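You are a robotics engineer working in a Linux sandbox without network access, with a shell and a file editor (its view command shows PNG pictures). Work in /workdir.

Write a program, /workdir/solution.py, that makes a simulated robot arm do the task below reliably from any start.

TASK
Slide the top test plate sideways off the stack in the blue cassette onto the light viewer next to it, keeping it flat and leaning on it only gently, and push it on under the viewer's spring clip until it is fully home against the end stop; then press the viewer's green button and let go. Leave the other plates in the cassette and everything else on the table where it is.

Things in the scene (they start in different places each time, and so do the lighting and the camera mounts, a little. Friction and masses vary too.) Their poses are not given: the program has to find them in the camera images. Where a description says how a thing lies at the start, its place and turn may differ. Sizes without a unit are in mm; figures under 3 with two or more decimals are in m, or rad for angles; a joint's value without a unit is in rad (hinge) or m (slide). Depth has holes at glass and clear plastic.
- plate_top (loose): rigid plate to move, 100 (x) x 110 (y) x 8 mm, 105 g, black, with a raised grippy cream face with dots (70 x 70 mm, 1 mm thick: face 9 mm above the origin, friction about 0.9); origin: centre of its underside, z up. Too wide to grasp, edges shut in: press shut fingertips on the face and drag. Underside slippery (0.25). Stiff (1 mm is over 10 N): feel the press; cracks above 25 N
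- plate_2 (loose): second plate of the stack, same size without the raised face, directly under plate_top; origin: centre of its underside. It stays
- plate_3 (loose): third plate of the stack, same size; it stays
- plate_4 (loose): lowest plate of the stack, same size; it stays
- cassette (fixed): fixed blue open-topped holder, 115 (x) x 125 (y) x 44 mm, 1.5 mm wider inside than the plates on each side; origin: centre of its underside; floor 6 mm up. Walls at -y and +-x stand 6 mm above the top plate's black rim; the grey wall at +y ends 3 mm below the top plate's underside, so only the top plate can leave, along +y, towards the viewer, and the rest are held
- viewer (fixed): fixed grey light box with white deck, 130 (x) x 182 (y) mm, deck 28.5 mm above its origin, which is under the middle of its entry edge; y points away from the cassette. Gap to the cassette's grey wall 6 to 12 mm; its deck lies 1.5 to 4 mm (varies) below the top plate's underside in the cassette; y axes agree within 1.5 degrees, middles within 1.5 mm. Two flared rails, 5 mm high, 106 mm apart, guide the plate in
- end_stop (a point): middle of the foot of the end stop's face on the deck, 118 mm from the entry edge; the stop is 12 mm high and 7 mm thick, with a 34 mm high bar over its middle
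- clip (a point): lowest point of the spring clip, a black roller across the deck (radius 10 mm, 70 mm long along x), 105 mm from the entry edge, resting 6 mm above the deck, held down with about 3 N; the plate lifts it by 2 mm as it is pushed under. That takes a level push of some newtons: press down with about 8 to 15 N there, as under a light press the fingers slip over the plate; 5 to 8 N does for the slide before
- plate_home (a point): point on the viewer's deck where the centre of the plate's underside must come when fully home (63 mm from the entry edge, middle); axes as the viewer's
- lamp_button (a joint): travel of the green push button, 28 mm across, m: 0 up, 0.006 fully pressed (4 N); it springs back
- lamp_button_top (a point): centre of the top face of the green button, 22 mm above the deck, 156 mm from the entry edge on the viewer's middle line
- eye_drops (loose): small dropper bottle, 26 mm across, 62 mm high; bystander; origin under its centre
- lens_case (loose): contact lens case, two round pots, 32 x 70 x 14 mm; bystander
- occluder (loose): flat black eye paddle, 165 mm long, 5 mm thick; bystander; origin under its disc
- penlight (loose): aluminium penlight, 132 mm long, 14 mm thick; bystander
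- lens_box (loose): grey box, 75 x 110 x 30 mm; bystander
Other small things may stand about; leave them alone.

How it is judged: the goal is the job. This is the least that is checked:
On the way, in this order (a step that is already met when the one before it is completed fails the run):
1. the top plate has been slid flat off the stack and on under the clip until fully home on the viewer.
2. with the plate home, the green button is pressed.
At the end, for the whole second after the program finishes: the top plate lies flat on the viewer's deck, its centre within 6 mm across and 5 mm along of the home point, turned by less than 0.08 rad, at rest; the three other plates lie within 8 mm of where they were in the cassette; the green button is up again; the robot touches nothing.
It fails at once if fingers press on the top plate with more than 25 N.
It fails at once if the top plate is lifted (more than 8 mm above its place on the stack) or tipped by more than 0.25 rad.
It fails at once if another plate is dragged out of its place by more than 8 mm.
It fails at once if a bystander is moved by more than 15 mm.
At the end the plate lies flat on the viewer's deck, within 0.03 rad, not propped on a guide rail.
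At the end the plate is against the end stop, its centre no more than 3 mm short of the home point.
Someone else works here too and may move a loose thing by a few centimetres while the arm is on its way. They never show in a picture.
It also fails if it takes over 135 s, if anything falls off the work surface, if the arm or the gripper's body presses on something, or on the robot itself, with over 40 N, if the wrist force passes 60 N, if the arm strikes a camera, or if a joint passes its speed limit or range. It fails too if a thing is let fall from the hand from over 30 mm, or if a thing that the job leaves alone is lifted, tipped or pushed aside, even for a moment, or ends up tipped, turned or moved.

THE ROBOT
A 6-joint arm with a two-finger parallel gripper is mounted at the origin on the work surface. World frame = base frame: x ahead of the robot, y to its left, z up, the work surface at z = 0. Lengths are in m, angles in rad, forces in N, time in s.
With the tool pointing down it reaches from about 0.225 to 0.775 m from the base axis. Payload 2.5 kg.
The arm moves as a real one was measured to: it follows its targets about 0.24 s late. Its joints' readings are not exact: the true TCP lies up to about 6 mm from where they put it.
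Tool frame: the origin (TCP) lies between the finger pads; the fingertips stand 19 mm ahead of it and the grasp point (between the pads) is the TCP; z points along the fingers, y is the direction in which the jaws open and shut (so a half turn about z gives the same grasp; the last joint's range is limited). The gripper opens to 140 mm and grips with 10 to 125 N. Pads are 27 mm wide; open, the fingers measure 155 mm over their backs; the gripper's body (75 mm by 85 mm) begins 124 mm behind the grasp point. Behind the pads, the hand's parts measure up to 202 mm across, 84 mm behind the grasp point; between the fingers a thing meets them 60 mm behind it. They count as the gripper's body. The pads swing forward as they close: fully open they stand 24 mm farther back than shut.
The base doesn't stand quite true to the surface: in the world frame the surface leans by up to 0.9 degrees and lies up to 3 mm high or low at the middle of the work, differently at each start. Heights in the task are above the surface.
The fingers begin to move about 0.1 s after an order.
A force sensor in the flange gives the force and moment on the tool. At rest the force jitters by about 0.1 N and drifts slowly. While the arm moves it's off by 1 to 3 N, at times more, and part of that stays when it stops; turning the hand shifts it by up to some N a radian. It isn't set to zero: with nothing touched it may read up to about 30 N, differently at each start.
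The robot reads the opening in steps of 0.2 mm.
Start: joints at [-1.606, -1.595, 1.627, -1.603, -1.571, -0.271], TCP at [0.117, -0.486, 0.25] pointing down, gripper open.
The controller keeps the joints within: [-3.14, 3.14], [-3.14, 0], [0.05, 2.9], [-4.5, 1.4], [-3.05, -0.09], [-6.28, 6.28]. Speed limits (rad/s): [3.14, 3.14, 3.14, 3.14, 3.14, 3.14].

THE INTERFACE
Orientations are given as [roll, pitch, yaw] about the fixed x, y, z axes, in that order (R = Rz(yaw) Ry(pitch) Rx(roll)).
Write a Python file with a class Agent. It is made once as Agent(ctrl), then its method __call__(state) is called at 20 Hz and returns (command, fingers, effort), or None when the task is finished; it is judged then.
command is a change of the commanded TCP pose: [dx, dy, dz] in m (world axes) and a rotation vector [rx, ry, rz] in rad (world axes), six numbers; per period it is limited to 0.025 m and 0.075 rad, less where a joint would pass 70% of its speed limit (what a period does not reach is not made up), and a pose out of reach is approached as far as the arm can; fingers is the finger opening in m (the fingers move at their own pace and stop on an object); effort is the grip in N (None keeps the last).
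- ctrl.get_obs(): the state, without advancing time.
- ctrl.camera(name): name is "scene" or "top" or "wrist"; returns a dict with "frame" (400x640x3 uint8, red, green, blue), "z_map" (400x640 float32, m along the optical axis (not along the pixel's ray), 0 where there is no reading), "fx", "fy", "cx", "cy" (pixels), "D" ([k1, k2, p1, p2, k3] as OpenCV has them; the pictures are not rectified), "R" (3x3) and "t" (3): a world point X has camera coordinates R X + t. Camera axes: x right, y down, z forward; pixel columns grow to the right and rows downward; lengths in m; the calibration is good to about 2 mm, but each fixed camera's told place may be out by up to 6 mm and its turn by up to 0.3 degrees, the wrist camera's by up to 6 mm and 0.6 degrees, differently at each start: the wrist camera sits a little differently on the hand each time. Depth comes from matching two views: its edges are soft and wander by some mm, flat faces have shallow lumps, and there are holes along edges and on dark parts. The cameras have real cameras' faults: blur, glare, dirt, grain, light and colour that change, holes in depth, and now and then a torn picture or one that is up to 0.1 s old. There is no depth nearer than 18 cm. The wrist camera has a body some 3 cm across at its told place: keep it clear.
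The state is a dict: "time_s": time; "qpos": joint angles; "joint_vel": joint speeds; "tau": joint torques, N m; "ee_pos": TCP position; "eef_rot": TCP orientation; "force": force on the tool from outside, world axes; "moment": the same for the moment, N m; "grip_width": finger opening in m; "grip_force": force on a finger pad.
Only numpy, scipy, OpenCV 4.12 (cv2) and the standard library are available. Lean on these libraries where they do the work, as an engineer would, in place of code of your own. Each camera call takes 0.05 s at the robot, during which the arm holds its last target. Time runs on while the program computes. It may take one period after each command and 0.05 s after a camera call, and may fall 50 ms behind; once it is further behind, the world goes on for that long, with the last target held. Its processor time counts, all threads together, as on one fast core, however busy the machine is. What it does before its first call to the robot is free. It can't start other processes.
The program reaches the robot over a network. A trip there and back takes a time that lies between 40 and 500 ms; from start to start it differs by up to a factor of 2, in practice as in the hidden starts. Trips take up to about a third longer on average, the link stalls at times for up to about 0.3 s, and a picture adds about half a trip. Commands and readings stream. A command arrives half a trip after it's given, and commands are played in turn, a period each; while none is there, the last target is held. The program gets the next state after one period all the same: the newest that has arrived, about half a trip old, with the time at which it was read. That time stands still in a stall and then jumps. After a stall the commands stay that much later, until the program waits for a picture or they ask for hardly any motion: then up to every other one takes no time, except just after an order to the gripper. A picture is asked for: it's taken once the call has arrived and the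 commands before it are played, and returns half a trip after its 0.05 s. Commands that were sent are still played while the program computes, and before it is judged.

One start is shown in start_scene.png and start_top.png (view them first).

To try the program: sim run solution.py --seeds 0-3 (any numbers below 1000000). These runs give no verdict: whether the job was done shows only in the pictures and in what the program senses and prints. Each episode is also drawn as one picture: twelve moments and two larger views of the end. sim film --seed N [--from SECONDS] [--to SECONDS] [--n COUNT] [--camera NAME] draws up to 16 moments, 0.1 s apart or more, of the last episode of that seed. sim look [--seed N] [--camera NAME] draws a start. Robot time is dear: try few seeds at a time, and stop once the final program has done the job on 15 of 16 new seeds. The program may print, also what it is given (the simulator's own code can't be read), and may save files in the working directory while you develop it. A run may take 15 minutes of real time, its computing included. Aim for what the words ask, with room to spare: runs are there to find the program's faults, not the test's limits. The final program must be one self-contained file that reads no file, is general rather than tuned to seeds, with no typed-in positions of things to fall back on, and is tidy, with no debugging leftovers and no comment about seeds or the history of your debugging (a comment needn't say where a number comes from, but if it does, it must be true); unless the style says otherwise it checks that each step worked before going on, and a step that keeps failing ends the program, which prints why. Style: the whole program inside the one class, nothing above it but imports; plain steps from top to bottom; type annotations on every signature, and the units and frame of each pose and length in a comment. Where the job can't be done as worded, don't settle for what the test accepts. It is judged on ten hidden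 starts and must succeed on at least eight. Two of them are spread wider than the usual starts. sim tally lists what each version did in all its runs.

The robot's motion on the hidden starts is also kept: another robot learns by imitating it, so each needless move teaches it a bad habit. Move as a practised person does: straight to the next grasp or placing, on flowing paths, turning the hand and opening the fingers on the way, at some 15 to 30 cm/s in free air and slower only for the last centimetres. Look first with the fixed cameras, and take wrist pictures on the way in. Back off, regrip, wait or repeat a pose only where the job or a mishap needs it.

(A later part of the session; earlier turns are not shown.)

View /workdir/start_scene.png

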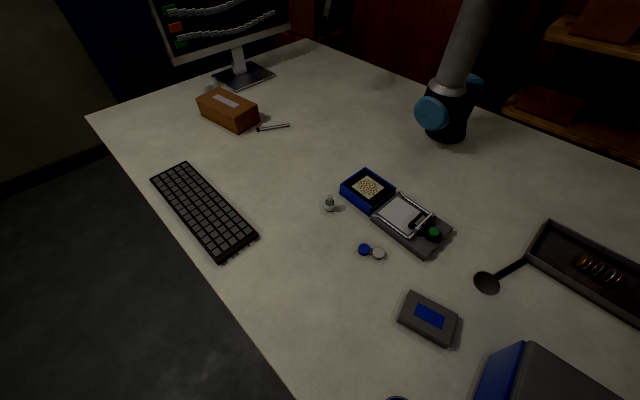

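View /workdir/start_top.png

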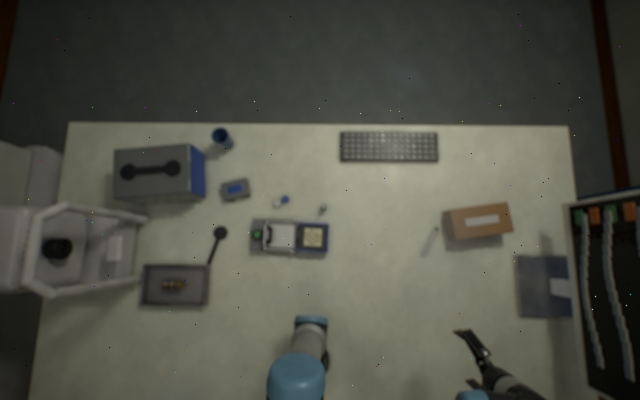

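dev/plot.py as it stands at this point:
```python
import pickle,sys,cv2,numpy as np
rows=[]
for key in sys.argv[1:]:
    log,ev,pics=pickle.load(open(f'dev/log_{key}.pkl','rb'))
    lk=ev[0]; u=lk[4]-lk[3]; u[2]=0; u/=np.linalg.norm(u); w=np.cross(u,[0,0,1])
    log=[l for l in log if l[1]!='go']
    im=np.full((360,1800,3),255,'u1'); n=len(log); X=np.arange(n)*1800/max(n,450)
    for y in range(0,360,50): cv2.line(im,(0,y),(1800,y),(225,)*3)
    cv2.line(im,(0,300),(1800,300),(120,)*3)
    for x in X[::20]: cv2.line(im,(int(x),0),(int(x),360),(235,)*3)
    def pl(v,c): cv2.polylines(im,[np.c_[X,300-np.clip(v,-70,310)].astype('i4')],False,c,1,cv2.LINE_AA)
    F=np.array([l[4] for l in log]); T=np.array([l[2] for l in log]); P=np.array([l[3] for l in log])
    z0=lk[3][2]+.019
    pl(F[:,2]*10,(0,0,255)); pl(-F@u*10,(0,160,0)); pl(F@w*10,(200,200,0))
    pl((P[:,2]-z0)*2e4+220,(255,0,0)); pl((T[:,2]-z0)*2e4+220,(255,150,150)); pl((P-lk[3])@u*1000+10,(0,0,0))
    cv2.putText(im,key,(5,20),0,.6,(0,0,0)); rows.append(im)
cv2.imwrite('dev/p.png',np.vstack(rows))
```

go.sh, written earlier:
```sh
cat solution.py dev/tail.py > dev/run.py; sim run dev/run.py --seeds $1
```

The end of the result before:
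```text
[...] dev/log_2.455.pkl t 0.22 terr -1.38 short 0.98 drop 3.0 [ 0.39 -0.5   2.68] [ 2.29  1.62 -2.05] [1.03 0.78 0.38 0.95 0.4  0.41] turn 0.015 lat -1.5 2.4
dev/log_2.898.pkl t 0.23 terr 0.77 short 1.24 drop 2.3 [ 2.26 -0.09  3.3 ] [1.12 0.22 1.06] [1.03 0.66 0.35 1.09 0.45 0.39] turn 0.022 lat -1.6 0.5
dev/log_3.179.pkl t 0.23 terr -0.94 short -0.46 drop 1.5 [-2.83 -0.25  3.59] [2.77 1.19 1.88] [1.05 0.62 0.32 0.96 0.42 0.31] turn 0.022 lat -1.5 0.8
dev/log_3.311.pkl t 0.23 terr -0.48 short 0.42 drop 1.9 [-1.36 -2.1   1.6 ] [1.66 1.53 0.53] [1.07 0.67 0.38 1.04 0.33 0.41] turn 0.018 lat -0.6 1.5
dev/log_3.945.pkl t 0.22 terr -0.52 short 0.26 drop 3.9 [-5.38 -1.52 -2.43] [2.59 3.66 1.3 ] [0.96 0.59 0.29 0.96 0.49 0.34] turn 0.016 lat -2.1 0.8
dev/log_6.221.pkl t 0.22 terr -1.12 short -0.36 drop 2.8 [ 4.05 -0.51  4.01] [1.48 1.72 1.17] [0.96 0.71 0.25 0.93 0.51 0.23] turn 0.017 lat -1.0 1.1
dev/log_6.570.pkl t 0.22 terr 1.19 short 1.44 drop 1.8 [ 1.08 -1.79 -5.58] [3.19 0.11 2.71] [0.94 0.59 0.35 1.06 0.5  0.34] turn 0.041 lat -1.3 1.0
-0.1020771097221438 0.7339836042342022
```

```bash
cd /workdir; cat solution.py; awk 'length>100{print FILENAME": "FNR}' solution.py
```

```text
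from collections.abc import Generator
from typing import Any

import cv2
import numpy as np
from scipy.spatial.transform import Rotation


class Agent:
    """Slides the top test plate onto the light viewer, then presses the green button.

    Lengths are in m, forces in N, times in s, angles in rad. Points and directions are in the
    world frame unless a comment says otherwise. "Along" is the way the plate slides.
    """

    # One period's order: TCP change (m, rotation vector; world axes), finger opening (m), grip (N).
    Order = tuple[np.ndarray, float, float]
    Motion = Generator[Order, None, None]

    PERIOD = 0.05  # s
    UP = np.array([0.0, 0.0, 1.0])  # world frame

    # The hand.
    TIP_AHEAD = 0.019  # m, fingertips ahead of the TCP, tool z
    TIP_EDGE = np.array([-0.0212, 0.0102, 0.2302])  # m, told wrist camera frame: tips' near edge
    TIP_HALF_THICKNESS = 0.0075  # m, shut fingertips, tool y
    GRIP = 60.0  # N, keeps the shut fingers firm

    # The arm's give under load, measured by pressing on the plate.
    GIVE_PER_REACH = 1.6e-4  # m of vertical give per N of press, per m from the base axis
    GIVE_COUPLING = 0.68  # vertical give from an outward force, as a share of that from a press

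    # The plate, the cassette and the viewer.
    FACE_HALF = 0.035  # m, half the side of the cream face
    PLATE_HALF = 0.055  # m, half the plate's length, along
    FACE_OVER_TABLE = 0.039  # m, with the plate on the stack
    FACE_OVER_UNDERSIDE = 0.009  # m
    BUTTON_OVER_DECK = 0.022  # m
    BUTTON_RADIUS = 0.014  # m
    BUTTON_TRAVEL = 0.006  # m
    HOME_TO_BUTTON = 0.093  # m, along
    STACK_TO_BUTTON = 0.2275  # m, along, give or take 0.003
    DROP_RANGE = (0.0015, 0.004)  # m, the deck below the top of the stack

    # How the job is done.
    # m, tool axes: the TCP from the face for the wrist picture, with the tips seen against the face.
    LOOK_FROM = np.array([0.015, 0.008, -0.155])
    PRESS_BEHIND = 0.016  # m, fingertips behind the face's centre, leaving room to slip
    HOVER = 0.002  # m over the face, where feeling for it starts
    OVERRUN = 0.016  # m past the home point that the fingertips may go, clear of the clip
    CLEAR_HEIGHT = 0.125  # m, world z of the TCP when it has let go
    SLIDE_PRESS = 7.0  # N
    TOUCH_PRESS = 10.5  # N, the most while feeling for the face
    CLIP_PRESS = 11.0  # N
    BUTTON_PRESS = 12.0  # N
    TRIES = 3

    def __init__(self, ctrl: Any) -> None:
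        self.ctrl = ctrl
        self.state: dict = ctrl.get_obs()
        self.target = np.array(self.state["ee_pos"], float)  # m, commanded TCP, world frame
        self.attitude = Rotation.from_euler("xyz", self.state["eef_rot"])  # commanded, world frame
        self.force_zero = np.array(self.state["force"], float)  # N, world axes, nothing touched
        self.lean = np.zeros(3)  # the table's rise per m of world x and y (z entry 0)
        self.tip_error = np.zeros(3)  # m, world axes: fingertips as seen minus as reported
        self.steps = self.do_job()

    def __call__(self, state: dict) -> Order | None:
        self.state = state
        return next(self.steps, None)

    # ------------------------------------------------------------------ the job

    def do_job(self) -> Motion:
        """All steps in order. A step that keeps failing ends the program, with the hand clear."""
        try:
            # 1. Find the plate and the button (m, world frame) with the fixed cameras.
            face, button = self.survey()

            # 2. Go above the plate, shutting the fingers and turning the jaws along the slide.
            along = self.direction(face, button)
            yaw = np.arctan2(along[1], along[0]) - np.pi / 2
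            attitude = Rotation.from_euler("xyz", [np.pi, 0.0, yaw])
            yield from self.move(face + attitude.apply(self.LOOK_FROM), attitude)

            # 3. Measure the plate, the deck and the button from the fingertips.
            yield from self.hold(0.2)
            face, button, drop = self.look_closely(face, button)

            # 4. Press on the face and slide the plate home. Where the stop was felt, the picture
            #    has to agree within its own error; where it was not, the picture has to be sure.
            for attempt in range(self.TRIES):
                yield from self.touch_face(face, button)
                felt_stop = yield from self.slide(face, button, drop, self.CLIP_PRESS + 0.5 * attempt)
                face, button = yield from self.ease_off_and_look(face, button)
                short = np.linalg.norm((button - face)[:2]) - self.HOME_TO_BUTTON  # m, along
                if short < (0.0025 if felt_stop else 0.0005):
                    break
                print(f"The plate is {short * 1000:.1f} mm short of home.")
                yield from self.move(self.target + 0.004 * self.UP)
            else:
                raise RuntimeError("the plate would not go home")

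            # 5. Press the button.
            yield from self.press_button(button)

            # 6. Let go.
            yield from self.lift_clear()
            if abs(self.force()[2]) > 6.0:
                raise RuntimeError("the hand still feels a load after letting go")
            print("Done: the plate is home, and the button has been pressed and let go.")
        except RuntimeError as error:
            print(f"Stopped: {error}.")
            yield from self.lift_clear()

    def touch_face(self, face: np.ndarray, button: np.ndarray) -> Motion:
        """Sets the fingertips down just behind the centre of the face (m, world frame)."""
        spot = face - self.PRESS_BEHIND * self.direction(face, button) + self.TIP_AHEAD * self.UP
        yield from self.move(spot + self.HOVER * self.UP)
        deadline = self.state["time_s"] + 20.0
        while self.force()[2] < 2.5 or self.state["ee_pos"][2] > spot[2] + 0.004:
            clearance = self.state["ee_pos"][2] - spot[2]  # m
            if clearance > 0.004:
                self.force_zero += 0.3 * self.force()
            if clearance < -0.008 or self.state["time_s"] > deadline:
                raise RuntimeError("the fingertips found no plate where it was seen")
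            yield self.feel_down(self.TOUCH_PRESS)
        self.tip_error[2] -= self.state["ee_pos"][2] - spot[2]

    def slide(self, face: np.ndarray, button: np.ndarray, drop: float,
              clip_press: float) -> Generator[Order, None, bool]:
        """Drags the plate to the end stop. Returns whether the stop was felt.

        face, button: m, world frame. drop: m, the deck below the stack. clip_press: N.
        The plate lies flat at first, tips onto the deck once the fingertips pass the stack's edge,
        and falls flat when its rear edge leaves the stack, shortly before it meets the clip.
        """
        along = self.direction(face, button)
        right = np.cross(along, self.UP)
        start = self.target.copy()  # m, world frame; the lengths below are m along from here
        to_home = (button - face) @ along - self.HOME_TO_BUTTON
        head_start = max(0.0, self.STACK_TO_BUTTON - 0.005 - self.HOME_TO_BUTTON - to_home)
        tips_at = self.PLATE_HALF + self.PRESS_BEHIND + self.TIP_HALF_THICKNESS - head_start
        falls_at = 2 * self.PLATE_HALF - head_start
        rise = self.lean @ along

        def sag(travel: float) -> float:
            """How far (m) the tipping plate has sunk under the fingertips after travel (m)."""
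            travel = min(travel, falls_at)
            return drop * max(0.0, travel - tips_at) / max(travel + head_start, self.PLATE_HALF)

        sent = seen = slip = 0.0  # m: commanded travel, reported travel, travel without the plate
        aside = 0.0  # m to the right, yielded to the walls and rails
        speed = 0.0  # m/s
        trim = 0.0  # N, makes up for the error in the arm's give
        past_stack = falls_at < 0.003
        blocked = 0  # periods for which the plate has not given way
        deadline = self.state["time_s"] + 30.0
        while sent < to_home + self.PRESS_BEHIND + self.OVERRUN:
            if self.state["time_s"] > deadline:
                raise RuntimeError("the fingertips keep losing the plate")

            # What the fingertips feel (N), and how far the plate has still to go (m).
            force = self.force()
            normal, drag, sideways = force[2], -force @ along, force @ right
            touching = normal > 2.5
            slipping = np.hypot(drag, sideways) > max(5.0, 0.82 * normal)
            now = (self.state["ee_pos"] - start) @ along
            slip += now - seen if slipping or not touching else 0.0
            seen = now
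            left = to_home - (seen - slip)
            past_stack |= seen > falls_at + (0.008 if touching else -0.004)
            blocked = blocked + 1 if drag > max(6.0, 0.72 * normal) else 0
            if blocked >= 2 and left < 0.006:
                break

            # How fast to go on (m/s): slowly where the plate falls, slips or nears the stop.
            if not touching:
                wanted = 0.0
            elif slipping:
                wanted = 0.006
            elif past_stack:
                wanted = np.interp(left - (sent - seen), [0.0, 0.006], [0.007, 0.014])
            else:
                wanted = np.interp(sent, [tips_at - 0.015, tips_at, falls_at - 0.008, falls_at],
                                   [0.036, 0.021, 0.021, 0.009])
            speed += np.clip(wanted - speed, -0.004, 0.003)
            sent += speed * self.PERIOD

            # How hard to press (N). The drag is foreseen, as its readings come too late.
            press = self.SLIDE_PRESS
            if past_stack:
                press = clip_press - np.interp(left, [0.004, 0.010], [1.0, 0.0])
            if touching and speed > 0.005:
                trim = np.clip(trim + 0.4 * self.PERIOD * (press - normal), -4.0, 1.0)
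                aside += 8e-5 * self.PERIOD * sideways
            foreseen = min(1.0, speed / 0.005) * (0.65 if past_stack else 0.3) * press
            give = self.give(press + trim, 0.6 * sideways * right - foreseen * along)

            # Aim under the face by the arm's give, allowing for the face's rise or fall ahead.
            change = rise * (sent - seen) - 0.8 * (sag(sent) - sag(seen))  # m, world z
            point = start + sent * along + aside * right
            point[2] = self.state["ee_pos"][2] + change - give
            yield self.order(point)
        return blocked >= 2

    def ease_off_and_look(self, face: np.ndarray, button: np.ndarray
                          ) -> Generator[Order, None, tuple[np.ndarray, np.ndarray]]:
        """Takes the press off and finds the face and the button anew (m, world frame)."""
        along = self.direction(face, button)
        face = np.r_[self.target[:2], self.state["ee_pos"][2] - self.TIP_AHEAD]
        over_face = self.BUTTON_OVER_DECK - self.FACE_OVER_UNDERSIDE + self.lean @ (button - face)
        button = np.r_[button[:2], face[2] + over_face]
        yield from self.move(face + (self.TIP_AHEAD + 0.002) * self.UP)
        yield from self.hold(0.15)
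        for _ in range(self.TRIES):
            picture = self.wrist_picture()
            seen_face = self.find_face(picture, face + self.tip_error, along)
            seen_button = self.find_button(picture, button + self.tip_error, along)
            if seen_face is not None and seen_button is not None:
                return seen_face - self.tip_error, seen_button - self.tip_error
        raise RuntimeError("the wrist camera does not show whether the plate is home")

    def press_button(self, button: np.ndarray) -> Motion:
        """Arcs over the clip's bar and presses the button (m, world frame) down to its stop."""
        bottom = button + (self.TIP_AHEAD - self.BUTTON_TRAVEL) * self.UP  # m, TCP, world frame
        for _ in range(self.TRIES):
            yield from self.move(bottom, arc=0.045)
            deadline = self.state["time_s"] + 6.0
            while self.state["time_s"] < deadline:
                # The spring alone takes 4 N; more than that, this low, is the button's stop.
                if self.force()[2] > 6.5 and self.state["ee_pos"][2] < bottom[2] + 0.0015:
                    return
                yield self.feel_down(self.BUTTON_PRESS)
            print("The button did not go fully down.")
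        raise RuntimeError("the button could not be pressed")

    def lift_clear(self) -> Motion:
        """Lifts the hand straight up, unless it is clear of the work already."""
        if self.target[2] < self.CLEAR_HEIGHT:
            yield from self.move(np.r_[self.target[:2], self.CLEAR_HEIGHT])
            yield from self.hold(0.2)

    # ------------------------------------------------------------------ moving and feeling

    def order(self, point: np.ndarray, attitude: Rotation | None = None) -> Order:
        """The order that takes the commanded TCP to a point (m) and attitude, world frame."""
        attitude = self.attitude if attitude is None else attitude
        change = np.r_[point - self.target, (attitude * self.attitude.inv()).as_rotvec()]
        self.target, self.attitude = point.copy(), attitude
        return change, 0.0, self.GRIP

    def hold(self, seconds: float) -> Motion:
        for _ in range(round(seconds / self.PERIOD)):
            yield self.order(self.target)

    def move(self, goal: np.ndarray, attitude: Rotation | None = None, arc: float = 0.0) -> Motion:
        """A smooth TCP move to goal (m, world frame), leaving and arriving from arc (m) above."""
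        start, first = self.target.copy(), self.attitude
        turn = np.zeros(3) if attitude is None else (attitude * first.inv()).as_rotvec()
        length = np.linalg.norm(goal - start) + 3 * arc  # m
        seconds = max(length / 0.21, 3.0 * np.sqrt(length), np.linalg.norm(turn) / 0.7)
        count = int(np.ceil(seconds / self.PERIOD))
        for time in np.arange(1, count + 1) / max(count, 1):
            share = time * time * (3 - 2 * time)
            middle = np.clip((time - 0.08) / 0.57, 0.0, 1.0)
            across = middle * middle * (3 - 2 * middle) if arc else share
            point = start + across * (goal - start) + 4 * arc * share * (1 - share) * self.UP
            yield self.order(point, Rotation.from_rotvec(share * turn) * first)

    def feel_down(self, press: float) -> Order:
        """One order that lowers the hand towards a surface.

        The target leads the reported TCP only by the give for the press (N), so however late the
        readings come, the force settles at about that.
        """
        height = self.state["ee_pos"][2] - self.give(press, self.force())  # m, world z
        return self.order(np.r_[self.target[:2], min(self.target[2], height)])

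    def give(self, press: float, level: np.ndarray) -> float:
        """How far (m) under a surface to aim for a press (N), given the level force (N, world)."""
        base = self.state["qpos"][0]
        outward = level[0] * np.cos(base) + level[1] * np.sin(base)  # N, in the arm's plane
        load = press + np.clip(self.GIVE_COUPLING * outward, -5.0, 3.5)
        return self.GIVE_PER_REACH * np.linalg.norm(self.target[:2]) * load

    def force(self) -> np.ndarray:
        """The force on the fingertips (N, world axes); gives up if it is far too high."""
        force = self.state["force"] - self.force_zero
        if np.linalg.norm(force) > 35.0:
            raise RuntimeError("the hand met something hard")
        return force

    # ------------------------------------------------------------------ seeing

    def survey(self) -> tuple[np.ndarray, np.ndarray]:
        """Centres of the face and the button's top (m, world frame); notes the table's lean.

        Takes the best find that both fixed cameras share, or failing that the best of either.
        """
        for _ in range(self.TRIES):
            scene, top = (self.find_pairs(self.ctrl.camera(name)) for name in ("scene", "top"))
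            finds = [(a * b, (one + other) / 2) for a, one in scene for b, other in top
                     if np.abs(one - other)[:2].max() < 0.035]
            if finds:
                break
        else:
            finds = scene + top
        if not finds:
            raise RuntimeError("the fixed cameras do not show the plate and the green button")
        face, button, self.lean = max(finds, key=lambda find: find[0])[1]
        return face, button

    def find_pairs(self, picture: dict) -> list[tuple[float, np.ndarray]]:
        """One fixed camera's finds: a score, and rows of face, button (m, world frame) and lean."""
        cloud = self.cloud(picture, 5)
        reach = np.linalg.norm(cloud[..., :2], axis=-1)
        table = self.fit_table(cloud[(reach > 0.25) & (reach < 0.75) & (cloud[..., 0] > 0.2)], 0.004)
        if table is None:
            return []

        # Plan views of all that the arm can reach, at the face's and the button's heights.
        cell = 0.003  # m
        x, y = np.mgrid[0.1:0.85:cell, -0.65:0.65:cell]  # m, world frame
        ground = np.stack([x, y, table[0] * x + table[1] * y + table[2]], axis=-1)
        levels = [ground + self.FACE_OVER_TABLE * self.UP, ground + 0.05 * self.UP]
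        radius = np.hypot(*np.mgrid[-25:26, -25:26]) * cell  # m
        colour = self.sample(picture, levels[0])
        brightness = colour[..., :2].mean(axis=-1)
        blueness = colour[..., 2] - brightness
        greenness = self.greenness(self.sample(picture, levels[1]))
        cream, rim, wall = radius < 0.033, abs(radius - 0.048) < 0.006, abs(radius - 0.064) < 0.01
        scores = [np.clip(self.contrast(brightness, cream, rim), 0.0, None)
                  * np.clip(self.contrast(blueness, wall, cream), 0.0, None),
                  self.contrast(greenness, radius < 0.011, abs(radius - 0.03) < 0.01)]

        # A cream patch in a dark rim within blue walls, and a green spot the right distance away.
        peaks = []
        for score, level, least in zip(scores, levels, (0.02, 0.06)):
            found = (score == cv2.dilate(score, np.ones((15, 15)))) & (score > least)
            peaks.append(list(zip(score[found], level[found])))
        return [(a * b, np.array([face, button, [table[0], table[1], 0.0]]))
                for a, face in peaks[0] for b, button in peaks[1]
                if abs(np.linalg.norm(button - face) - self.STACK_TO_BUTTON) < 0.03]

    def look_closely(self, face: np.ndarray,
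                     button: np.ndarray) -> tuple[np.ndarray, np.ndarray, float]:
        """Refines face and button (m, world frame); also returns the deck's drop (m)."""
        along = self.direction(face, button)
        for _ in range(self.TRIES):
            picture = self.wrist_picture()
            tip_error = self.find_fingertips(picture)
            cloud = self.cloud(picture, 2)
            table = self.fit_table(cloud[cloud[..., 2] < 0.02], 0.002)
            if tip_error is None or table is None:
                continue

            def level(centre: np.ndarray, radius: float) -> float:
                """Height (m) over the table of the patch round centre (m, world frame)."""
                near = np.linalg.norm(cloud[..., :2] - centre[:2], axis=-1) < radius
                patch = cloud[near & (cloud[..., 2] < 0.08)]
                over = patch[:, 2] - patch[:, :2] @ table[:2] - table[2]
                return float(np.median(over)) if len(over) > 30 else np.nan

            def lifted(point: np.ndarray, over: float) -> np.ndarray:
                """The point (m, world frame) put at a height (m) over the table."""
                return np.r_[point[:2], point[:2] @ table[:2] + table[2] + over]

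            deck = self.FACE_OVER_TABLE - self.FACE_OVER_UNDERSIDE - np.mean(self.DROP_RANGE)
            seen_face = self.find_face(picture, lifted(face, self.FACE_OVER_TABLE), along)
            seen_button = self.find_button(picture, lifted(button, deck + self.BUTTON_OVER_DECK),
                                           along)
            if seen_face is None or seen_button is None:
                continue
            top = level(seen_face, 0.03)
            drop = top - self.FACE_OVER_UNDERSIDE - level(seen_button - 0.11 * along, 0.03)
            apart = np.linalg.norm(seen_button - seen_face)
            turned = abs(np.cross(along, self.direction(seen_face, seen_button))[2])  # rad
            if (abs(top - self.FACE_OVER_TABLE) < 0.005 and turned < 0.08
                    and apart < self.STACK_TO_BUTTON + 0.012):
                self.tip_error = tip_error
                drop = float(np.clip(np.nan_to_num(drop), *self.DROP_RANGE))
                return lifted(seen_face, top) - tip_error, seen_button - tip_error, drop
        raise RuntimeError("the wrist camera does not show the fingertips, plate and button")

    def wrist_picture(self) -> dict:
        """A wrist picture. The hand is still and free, so the force sensor is zeroed as well."""
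        picture = self.ctrl.camera("wrist")
        self.state = self.ctrl.get_obs()
        self.force_zero = np.array(self.state["force"], float)
        return picture

    def find_fingertips(self, picture: dict) -> np.ndarray | None:
        """Where the picture has the shut tips, less where the arm has them (m, world axes)."""
        # Roughly: the top of what is near the camera, in a window round the expected pixel.
        expected = cv2.projectPoints(self.TIP_EDGE[None], np.zeros(3), np.zeros(3),
                                     self.intrinsics(picture), picture["D"])[0].ravel()
        left, top = expected.astype(int) - [35, 28]
        depth = picture["z_map"][top:top + 70, left:left + 70]
        limit = self.TIP_EDGE[2] + 0.02  # m along the optical axis
        near = cv2.medianBlur(((depth > 0) & (depth < limit)).astype(np.uint8), 3) > 0
        wide = np.flatnonzero(near.sum(axis=1) >= 15)
        if len(wide) < 12 or not 6 <= wide[0] <= 52:
            return None
        row, column = top + wide[0], left + round(np.flatnonzero(near[wide[0] + 1]).mean())

        # The row of the tips' edge by the step in depth; holes lie on the step and count half.
        strip = picture["z_map"][row - 4:row + 3, column - 8:column + 9]
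        behind = np.interp(strip, [self.TIP_EDGE[2], np.percentile(strip[0], 75)], [0.0, 1.0])
        edge_row = row - 4.5 + np.where(strip > 0, behind, 0.5).sum(axis=0).mean()

        # The same by the step from the bright face to the dark tips; if they agree, their mean.
        strip = picture["frame"][row - 5:row + 5, column - 9:column + 10].mean(axis=2)
        steps = np.maximum(-np.diff(np.log(strip + 12), axis=0), 1e-6)
        rows = row - 4.5 + np.arange(len(steps))[:, None]
        steps *= np.abs(rows - rows[steps.argmax(axis=0), 0]) <= 1
        colour_row = np.median((steps * rows).sum(axis=0) / steps.sum(axis=0))
        if abs(colour_row - edge_row) < 1.5:
            edge_row = (edge_row + colour_row) / 2

        # The edge is where that pixel's ray meets the pads' flat side, which the depth shows.
        down, across = np.mgrid[3:18, -8:9].reshape(2, -1)
        pixels = np.c_[column + across - down // 4, row + down]
        depths = picture["z_map"][pixels[:, 1], pixels[:, 0]]
        good = (depths > 0) & (depths < limit)
        if good.sum() < 50:
            return None
        normal = self.attitude.apply([1.0, 0.0, 0.0])
        side = np.median(self.unproject(picture, pixels[good], depths[good]) @ normal)  # m
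        lens, far = self.unproject(picture, np.array([[column, edge_row]] * 2), np.array([0.0, 1.0]))
        edge = lens + (far - lens) * (side - lens @ normal) / ((far - lens) @ normal)  # m, world
        error = edge - (self.TIP_EDGE - picture["t"]) @ picture["R"]
        return error if np.linalg.norm(error) < 0.016 else None

    def find_face(self, picture: dict, guess: np.ndarray, along: np.ndarray) -> np.ndarray | None:
        """Centre (m, world frame) of the cream square, by the three edges the hand leaves clear."""
        ahead, aside = np.mgrid[-42:43, -42:43] * 0.001  # m from the centre; aside: to the camera
        plan = self.plan(guess, along, 95)
        colour = self.sample(picture, plan)
        creaminess = colour[..., 0] + colour[..., 1] - colour[..., 2]
        score = np.ones_like(creaminess)
        clear = (aside > -0.005) & (aside < self.FACE_HALF)
        for outward, span in ((ahead, clear), (-ahead, clear), (aside, abs(ahead) < self.FACE_HALF)):
            outside = outward - self.FACE_HALF  # m
            step = self.contrast(creaminess, span & (abs(outside + 0.002) < 0.0015),
                                 span & (abs(outside - 0.002) < 0.0015))
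            score *= np.cbrt(np.clip(step, 0.0, None))
        return self.best(score, plan, 50, 0.2)

    def find_button(self, picture: dict, guess: np.ndarray, along: np.ndarray) -> np.ndarray | None:
        """Centre (m, world frame) of the button's top, by its far edge, where no side shows."""
        ahead, aside = np.mgrid[-20:21, -20:21] * 0.001  # m from the centre
        outside = np.hypot(ahead, aside) - self.BUTTON_RADIUS  # m
        plan = self.plan(guess, along, 50)
        score = self.contrast(self.greenness(self.sample(picture, plan)), outside < 0,
                              (outside > 0) & (outside < 0.004) & (ahead > -0.005))
        return self.best(score, plan, 28, 0.03)

    # ------------------------------------------------------------------ geometry and image tools

    @staticmethod
    def direction(start: np.ndarray, end: np.ndarray) -> np.ndarray:
        """The level unit vector from start to end (m, world frame)."""
        step = np.r_[(end - start)[:2], 0.0]
        return step / np.linalg.norm(step)

    @staticmethod
    def intrinsics(picture: dict) -> np.ndarray:
        """The camera matrix, in pixels."""
        return np.array([[picture["fx"], 0.0, picture["cx"]],
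                         [0.0, picture["fy"], picture["cy"]],
                         [0.0, 0.0, 1.0]])

    def unproject(self, picture: dict, pixels: np.ndarray, depths: np.ndarray) -> np.ndarray:
        """Points (m, world frame) of pixels (column, row) at depths (m along the optical axis)."""
        rays = cv2.undistortPoints(pixels[:, None].astype(float), self.intrinsics(picture),
                                   picture["D"])[:, 0]
        return (np.c_[rays, np.ones(len(rays))] * depths[:, None] - picture["t"]) @ picture["R"]

    def cloud(self, picture: dict, stride: int) -> np.ndarray:
        """Points (m, world frame) of every stride-th pixel that has a depth."""
        rows, columns = np.nonzero(picture["z_map"][::stride, ::stride])
        if len(rows) == 0:
            return np.empty((0, 3))
        pixels = np.c_[columns, rows] * stride
        return self.unproject(picture, pixels, picture["z_map"][pixels[:, 1], pixels[:, 0]])

    @staticmethod
    def fit_table(points: np.ndarray, noise: float) -> np.ndarray | None:
        """(a, b, c) of the table z = a x + b y + c among points (m, world frame; noise in m)."""
        design = np.c_[points[:, :2], np.ones(len(points))]
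        table = np.zeros(3)
        for limit in (0.025, 0.01, 1.5 * noise, noise):
            inside = np.abs(design @ table - points[:, 2]) < limit
            if inside.sum() < 200:
                return None
            table = np.linalg.lstsq(design[inside], points[inside, 2], rcond=None)[0]
        return table

    def plan(self, centre: np.ndarray, along: np.ndarray, half: int) -> np.ndarray:
        """A level 1 mm grid of points (m, world frame): rows go along, columns to the right."""
        ahead, aside = np.mgrid[-half:half + 1, -half:half + 1] * 0.001  # m
        return centre + ahead[..., None] * along + aside[..., None] * np.cross(along, self.UP)

    def sample(self, picture: dict, grid: np.ndarray) -> np.ndarray:
        """Log colour on a flat grid of points (m, world frame); light then only adds a constant."""
        corner = grid[0, 0]
        to_camera = picture["R"] @ np.c_[grid[0, 1] - corner, grid[1, 0] - corner, corner]
        to_camera[:, 2] += picture["t"]
        maps = cv2.initUndistortRectifyMap(self.intrinsics(picture), picture["D"],
                                           np.linalg.inv(to_camera), np.eye(3), grid.shape[1::-1],
                                           cv2.CV_32FC1)
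        colour = cv2.remap(picture["frame"], *maps, cv2.INTER_LINEAR,
                           borderMode=cv2.BORDER_REPLICATE)
        return np.log(colour.astype(np.float32) + 12)

    @staticmethod
    def greenness(colour: np.ndarray) -> np.ndarray:
        return colour[..., 1] - (colour[..., 0] + colour[..., 2]) / 2

    @staticmethod
    def contrast(image: np.ndarray, inner: np.ndarray, outer: np.ndarray) -> np.ndarray:
        """At each place, the image's mean under the inner mask less that under the outer."""
        return cv2.filter2D(image, -1, inner / inner.sum() - outer / outer.sum())

    @staticmethod
    def best(score: np.ndarray, plan: np.ndarray, reach: int, least: float) -> np.ndarray | None:
        """The plan's point (m, world frame) at the score's peak within reach cells of the middle."""
        edge = len(score) // 2 - reach
        _, value, _, (column, row) = cv2.minMaxLoc(score[edge:-edge, edge:-edge])
        if value < least:
            return None
        patch = np.s_[edge + row - 2:edge + row + 3, edge + column - 2:edge + column + 3]
        weight = np.maximum(score[patch] - 0.8 * value, 0.0)
        return np.average(plan[patch].reshape(-1, 3), axis=0, weights=weight.ravel())
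solution.py: 46
solution.py: 94
solution.py: 318
solution.py: 430
solution.py: 443
solution.py: 528
```

```bash
cd /workdir; cat > dev/ed7.py <<'E'
s=open('solution.py').read()
def rep(a,b):
    global s
    assert s.count(a)==1,(s.count(a),a); s=s.replace(a,b)
rep('''    # m, tool axes: the TCP from the face for the wrist picture, with the tips seen against the face.
    LOOK_FROM = np.array([0.015, 0.008, -0.155])
''','''    LOOK_FROM = np.array([0.015, 0.008, -0.155])  # m, tool axes: face to TCP for the close look
''')
rep('''                felt_stop = yield from self.slide(face, button, drop, self.CLIP_PRESS + 0.5 * attempt)
''','''                clip_press = self.CLIP_PRESS + 0.5 * attempt  # N
                felt_stop = yield from self.slide(face, button, drop, clip_press)
''')
rep('''        """Sets the fingertips down just behind the centre of the face (m, world frame)."""
''','''        """Sets the fingertips down just behind the centre of the face (m, world frame).

        The force sensor is zeroed on the way, and the touch corrects the camera's height error.
        """
''')
rep('''        yield from self.move(spot + self.HOVER * self.UP)
''','''        yield from self.move(spot + self.HOVER * self.UP)  # spot: m, TCP, world frame
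''')
rep('''        rise = self.lean @ along
''','''        rise = self.lean @ along  # m per m along
''')
rep('''        cloud = self.cloud(picture, 5)
        reach = np.linalg.norm(cloud[..., :2], axis=-1)
        table = self.fit_table(cloud[(reach > 0.25) & (reach < 0.75) & (cloud[..., 0] > 0.2)], 0.004)
''','''        cloud = self.cloud(picture, 5)  # m, world frame
        reach = np.linalg.norm(cloud[:, :2], axis=1)  # m from the base axis
        table = self.fit_table(cloud[(reach > 0.25) & (reach < 0.75) & (cloud[:, 0] > 0.2)], 0.004)
''')
rep('''        lens, far = self.unproject(picture, np.array([[column, edge_row]] * 2), np.array([0.0, 1.0]))
''','''        pixel = [column, edge_row]
        lens, far = self.unproject(picture, np.array([pixel, pixel]), np.array([0.0, 1.0]))
''')
rep('''        clear = (aside > -0.005) & (aside < self.FACE_HALF)
        for outward, span in ((ahead, clear), (-ahead, clear), (aside, abs(ahead) < self.FACE_HALF)):
''','''        half, whole = (aside > -0.005) & (aside < self.FACE_HALF), abs(ahead) < self.FACE_HALF
        for outward, span in ((ahead, half), (-ahead, half), (aside, whole)):
''')
rep("The plan's point (m, world frame) at the score's peak within reach cells of the middle.","The plan's point (m, world frame) at the score's peak, reach cells from the middle.")
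rep("at the score's peak, reach cells from the middle.","of the best score within reach cells of centre.")
rep('''    def hold(self, seconds: float) -> Motion:
''','''    def hold(self, seconds: float) -> Motion:
        """Keeps the target, so that the lagging arm catches up with it."""
''')
rep('''    def greenness(colour: np.ndarray) -> np.ndarray:
''','''    def greenness(colour: np.ndarray) -> np.ndarray:
        """Green over the other two channels of a log colour image."""
''')
rep('The hand is still and free, so','The hand touches nothing, so')
rep('''            deck = self.FACE_OVER_TABLE -''','''            # Heights in m over the table; points in m, world frame as the camera tells it.
            deck = self.FACE_OVER_TABLE -''')
rep('''        """Takes the press off and finds the face and the button anew (m, world frame)."""
''','''        """Takes the press off and finds the face and the button anew (m, world frame).

        Their heights come from the fingertips, which still rest on the face.
        """
''')
open('solution.py','w').write(s)
E
python3 dev/ed7.py; awk 'length>100{print FILENAME": "FNR}' solution.py; python3 dev/replay.py | tail -1; sh dev/go.sh 6; sh dev/go.sh 11; python3 dev/plot.py 2.161 3.945
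```

View /workdir/dev/p.png

```text
-0.1020771097221438 0.7339836042342022
seed 6: ran (23.63 s, 0.17 s of it while the program computed)
  peaks (forces smoothed over 0.04 s; joint_speed as a share of its limit): {'wrist_N': 14.42, 'joint_speed': 0.21}
  printed:
    look [ 463.  -183.5   45. ] [547.   32.5  55.8] [ 463.8 -182.3   45.3] [540.8  32.8  54.6] 1.5 [-0.9 -1.8  4.5] [-11.8   3.5   0. ]
    touch err 0.2
    felt True
    again [511.2 -56.   43.6] [544.   31.9  56.6] 0.8 -2.5
    button err 0.1
    Done: the plate is home, and the button has been pressed and let go.
    key 2.161 go:2.5s/1.6N touch:4.0s/1.4N slide:9.0s/12.4N button:2.9s/10.9N end:1.0s/14.4N
seed 6 drawn, picture: /workdir/pics/film_28_6.png
1 run
seed 11: ran (28.69 s, 0.18 s of it while the program computed)
  peaks (forces smoothed over 0.04 s; joint_speed as a share of its limit): {'wrist_N': 21.8, 'joint_speed': 0.25}
  printed:
    look [436.   -9.5  37.3] [514.  209.5  47.3] [442.1  -7.5  38.3] [515.2 208.6  44.9] 3.9 [-5.4 -1.5 -2.9] [ 0.3 -4.9  0. ]
    touch err -0.5
    felt True
    again [487.5 124.   33.6] [517.8 212.3  46.2] 0.4 4.5
    button err 0.5
    Done: the plate is home, and the button has been pressed and let go.
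    key 3.945 go:3.0s/2.8N touch:5.5s/2.4N slide:11.6s/16.5N button:2.5s/12.8N end:1.1s/10.4N
seed 11 drawn, picture: /workdir/pics/film_29_11.png
1 run
```

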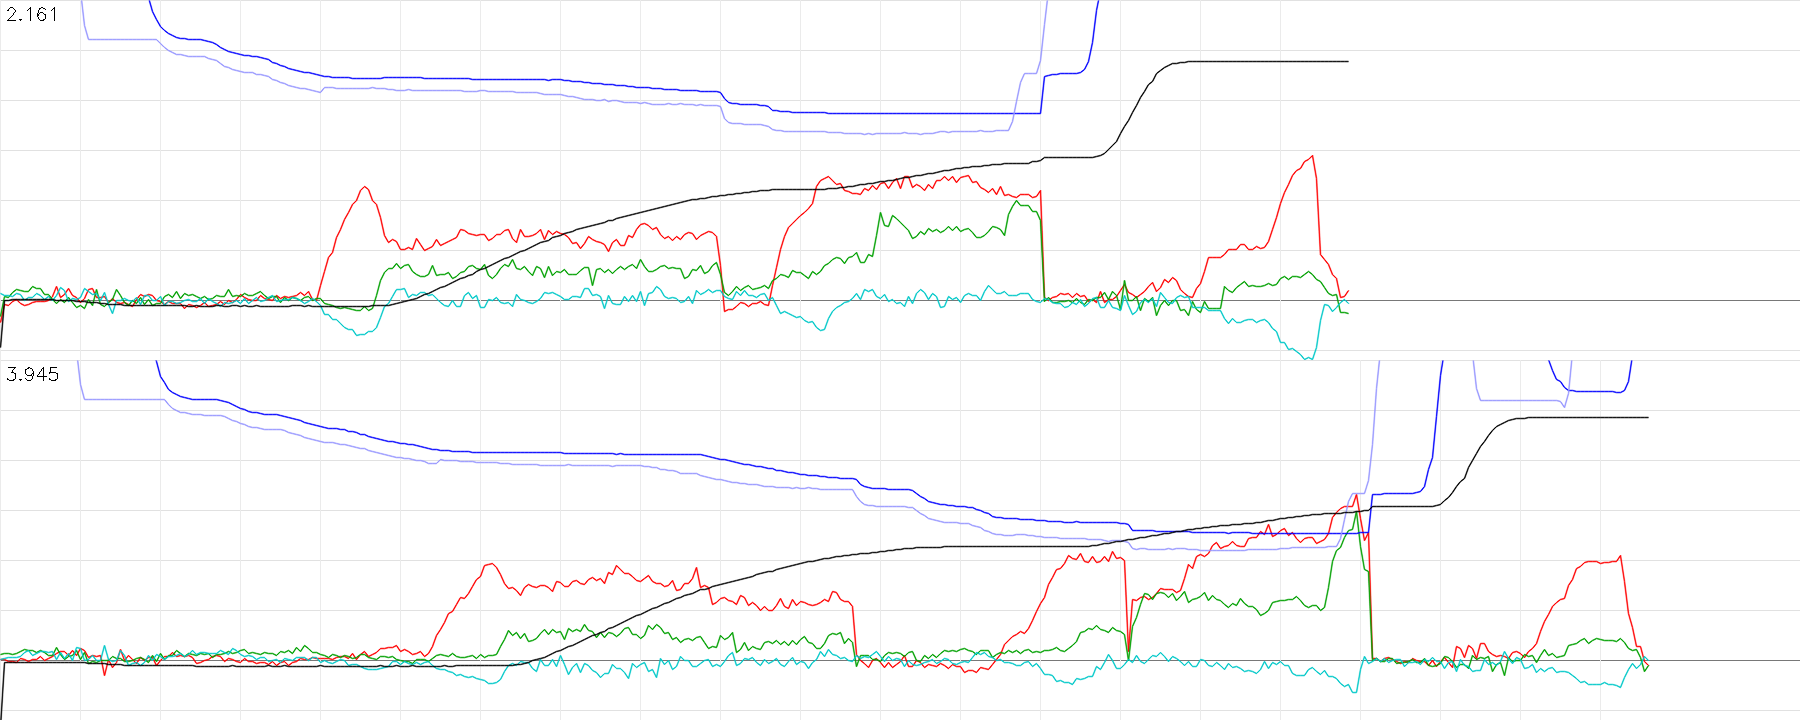

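```bash
cd /workdir; python3 - <<'E'
s=open('solution.py').read()
i=s.index("            press = self.SLIDE_PRESS\n"); j=s.index("            if touching and speed")
s=s[:i]+'''            press, friction = self.SLIDE_PRESS, 0.3
            if past_stack:
                at_stop = np.interp(left, [0.004, 0.010], [1.0, 0.0])
                press, friction = clip_press - at_stop, 0.65 + 0.25 * at_stop
'''+s[j:]
s=s.replace("(0.65 if past_stack else 0.3) * press","friction * press")
a='''            # 5. Press the button.
'''
s=s.replace('''would not go home")
''','''would not go home")
            print(f"The plate is home: stop {'felt' if felt_stop else 'not felt'}, "
                  f"{short * 1000:+.1f} mm to go by the picture.")
''')
s=s.replace('print("Done: the plate is home, and the button has been pressed and let go.")','print("Done: the button has been pressed and let go.")')
open('solution.py','w').write(s)
E
sim run solution.py --seeds 100-107
```

```text
seed 100: ran (24.32 s, 0.16 s of it while the program computed)
  peaks (forces smoothed over 0.04 s; joint_speed as a share of its limit): {'wrist_N': 13.37, 'joint_speed': 0.22}
  printed:
    The plate is home: stop felt, +0.1 mm to go by the picture.
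    Done: the button has been pressed and let go.
seed 101: ran (26.04 s, 0.21 s of it while the program computed)
  peaks (forces smoothed over 0.04 s; joint_speed as a share of its limit): {'wrist_N': 14.99, 'joint_speed': 0.22}
  printed:
    The plate is home: stop felt, -0.8 mm to go by the picture.
    Done: the button has been pressed and let go.
seed 102: ran (25.68 s, 0.23 s of it while the program computed)
  peaks (forces smoothed over 0.04 s; joint_speed as a share of its limit): {'wrist_N': 13.56, 'joint_speed': 0.23}
  printed:
    The plate is home: stop felt, +0.1 mm to go by the picture.
    Done: the button has been pressed and let go.
seed 103: ran (25.32 s, 0.1 s of it while the program computed)
  peaks (forces smoothed over 0.04 s; joint_speed as a share of its limit): {'wrist_N': 15.59, 'joint_speed': 0.24}
  printed:
    The plate is home: stop felt, +0.2 mm to go by the picture.
    Done: the button has been pressed and let go.
seed 104: ran (25.13 s, 0.23 s of it while the program computed)
  peaks (forces smoothed over 0.04 s; joint_speed as a share of its limit): {'wrist_N': 13.33, 'joint_speed': 0.21}
  printed:
    The plate is home: stop felt, +0.3 mm to go by the picture.
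    Done: the button has been pressed and let go.
seed 105: ran (24.87 s, 0.17 s of it while the program computed)
  peaks (forces smoothed over 0.04 s; joint_speed as a share of its limit): {'wrist_N': 13.73, 'joint_speed': 0.23}
  printed:
    The plate is home: stop felt, +1.2 mm to go by the picture.
    Done: the button has been pressed and let go.
seed 106: ran (24.64 s, 0.12 s of it while the program computed)
  peaks (forces smoothed over 0.04 s; joint_speed as a share of its limit): {'wrist_N': 13.39, 'joint_speed': 0.2}
  printed:
    The plate is home: stop felt, +0.9 mm to go by the picture.
    Done: the button has been pressed and let go.
seed 107: ran (27.81 s, 0.3 s of it while the program computed)
  peaks (forces smoothed over 0.04 s; joint_speed as a share of its limit): {'wrist_N': 14.63, 'joint_speed': 0.22}
  printed:
    The plate is home: stop felt, -0.5 mm to go by the picture.
    Done: the button has been pressed and let go.
seed 100 drawn, picture: /workdir/pics/film_37_100.png
seed 101 drawn, picture: /workdir/pics/film_37_101.png
seed 102 drawn, picture: /workdir/pics/film_37_102.png
seed 103 drawn, picture: /workdir/pics/film_37_103.png
seed 104 drawn, picture: /workdir/pics/film_37_104.png
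seed 105 drawn, picture: /workdir/pics/film_37_105.png
seed 106 drawn, picture: /workdir/pics/film_37_106.png
seed 107 drawn, picture: /workdir/pics/film_37_107.png
8 run
```

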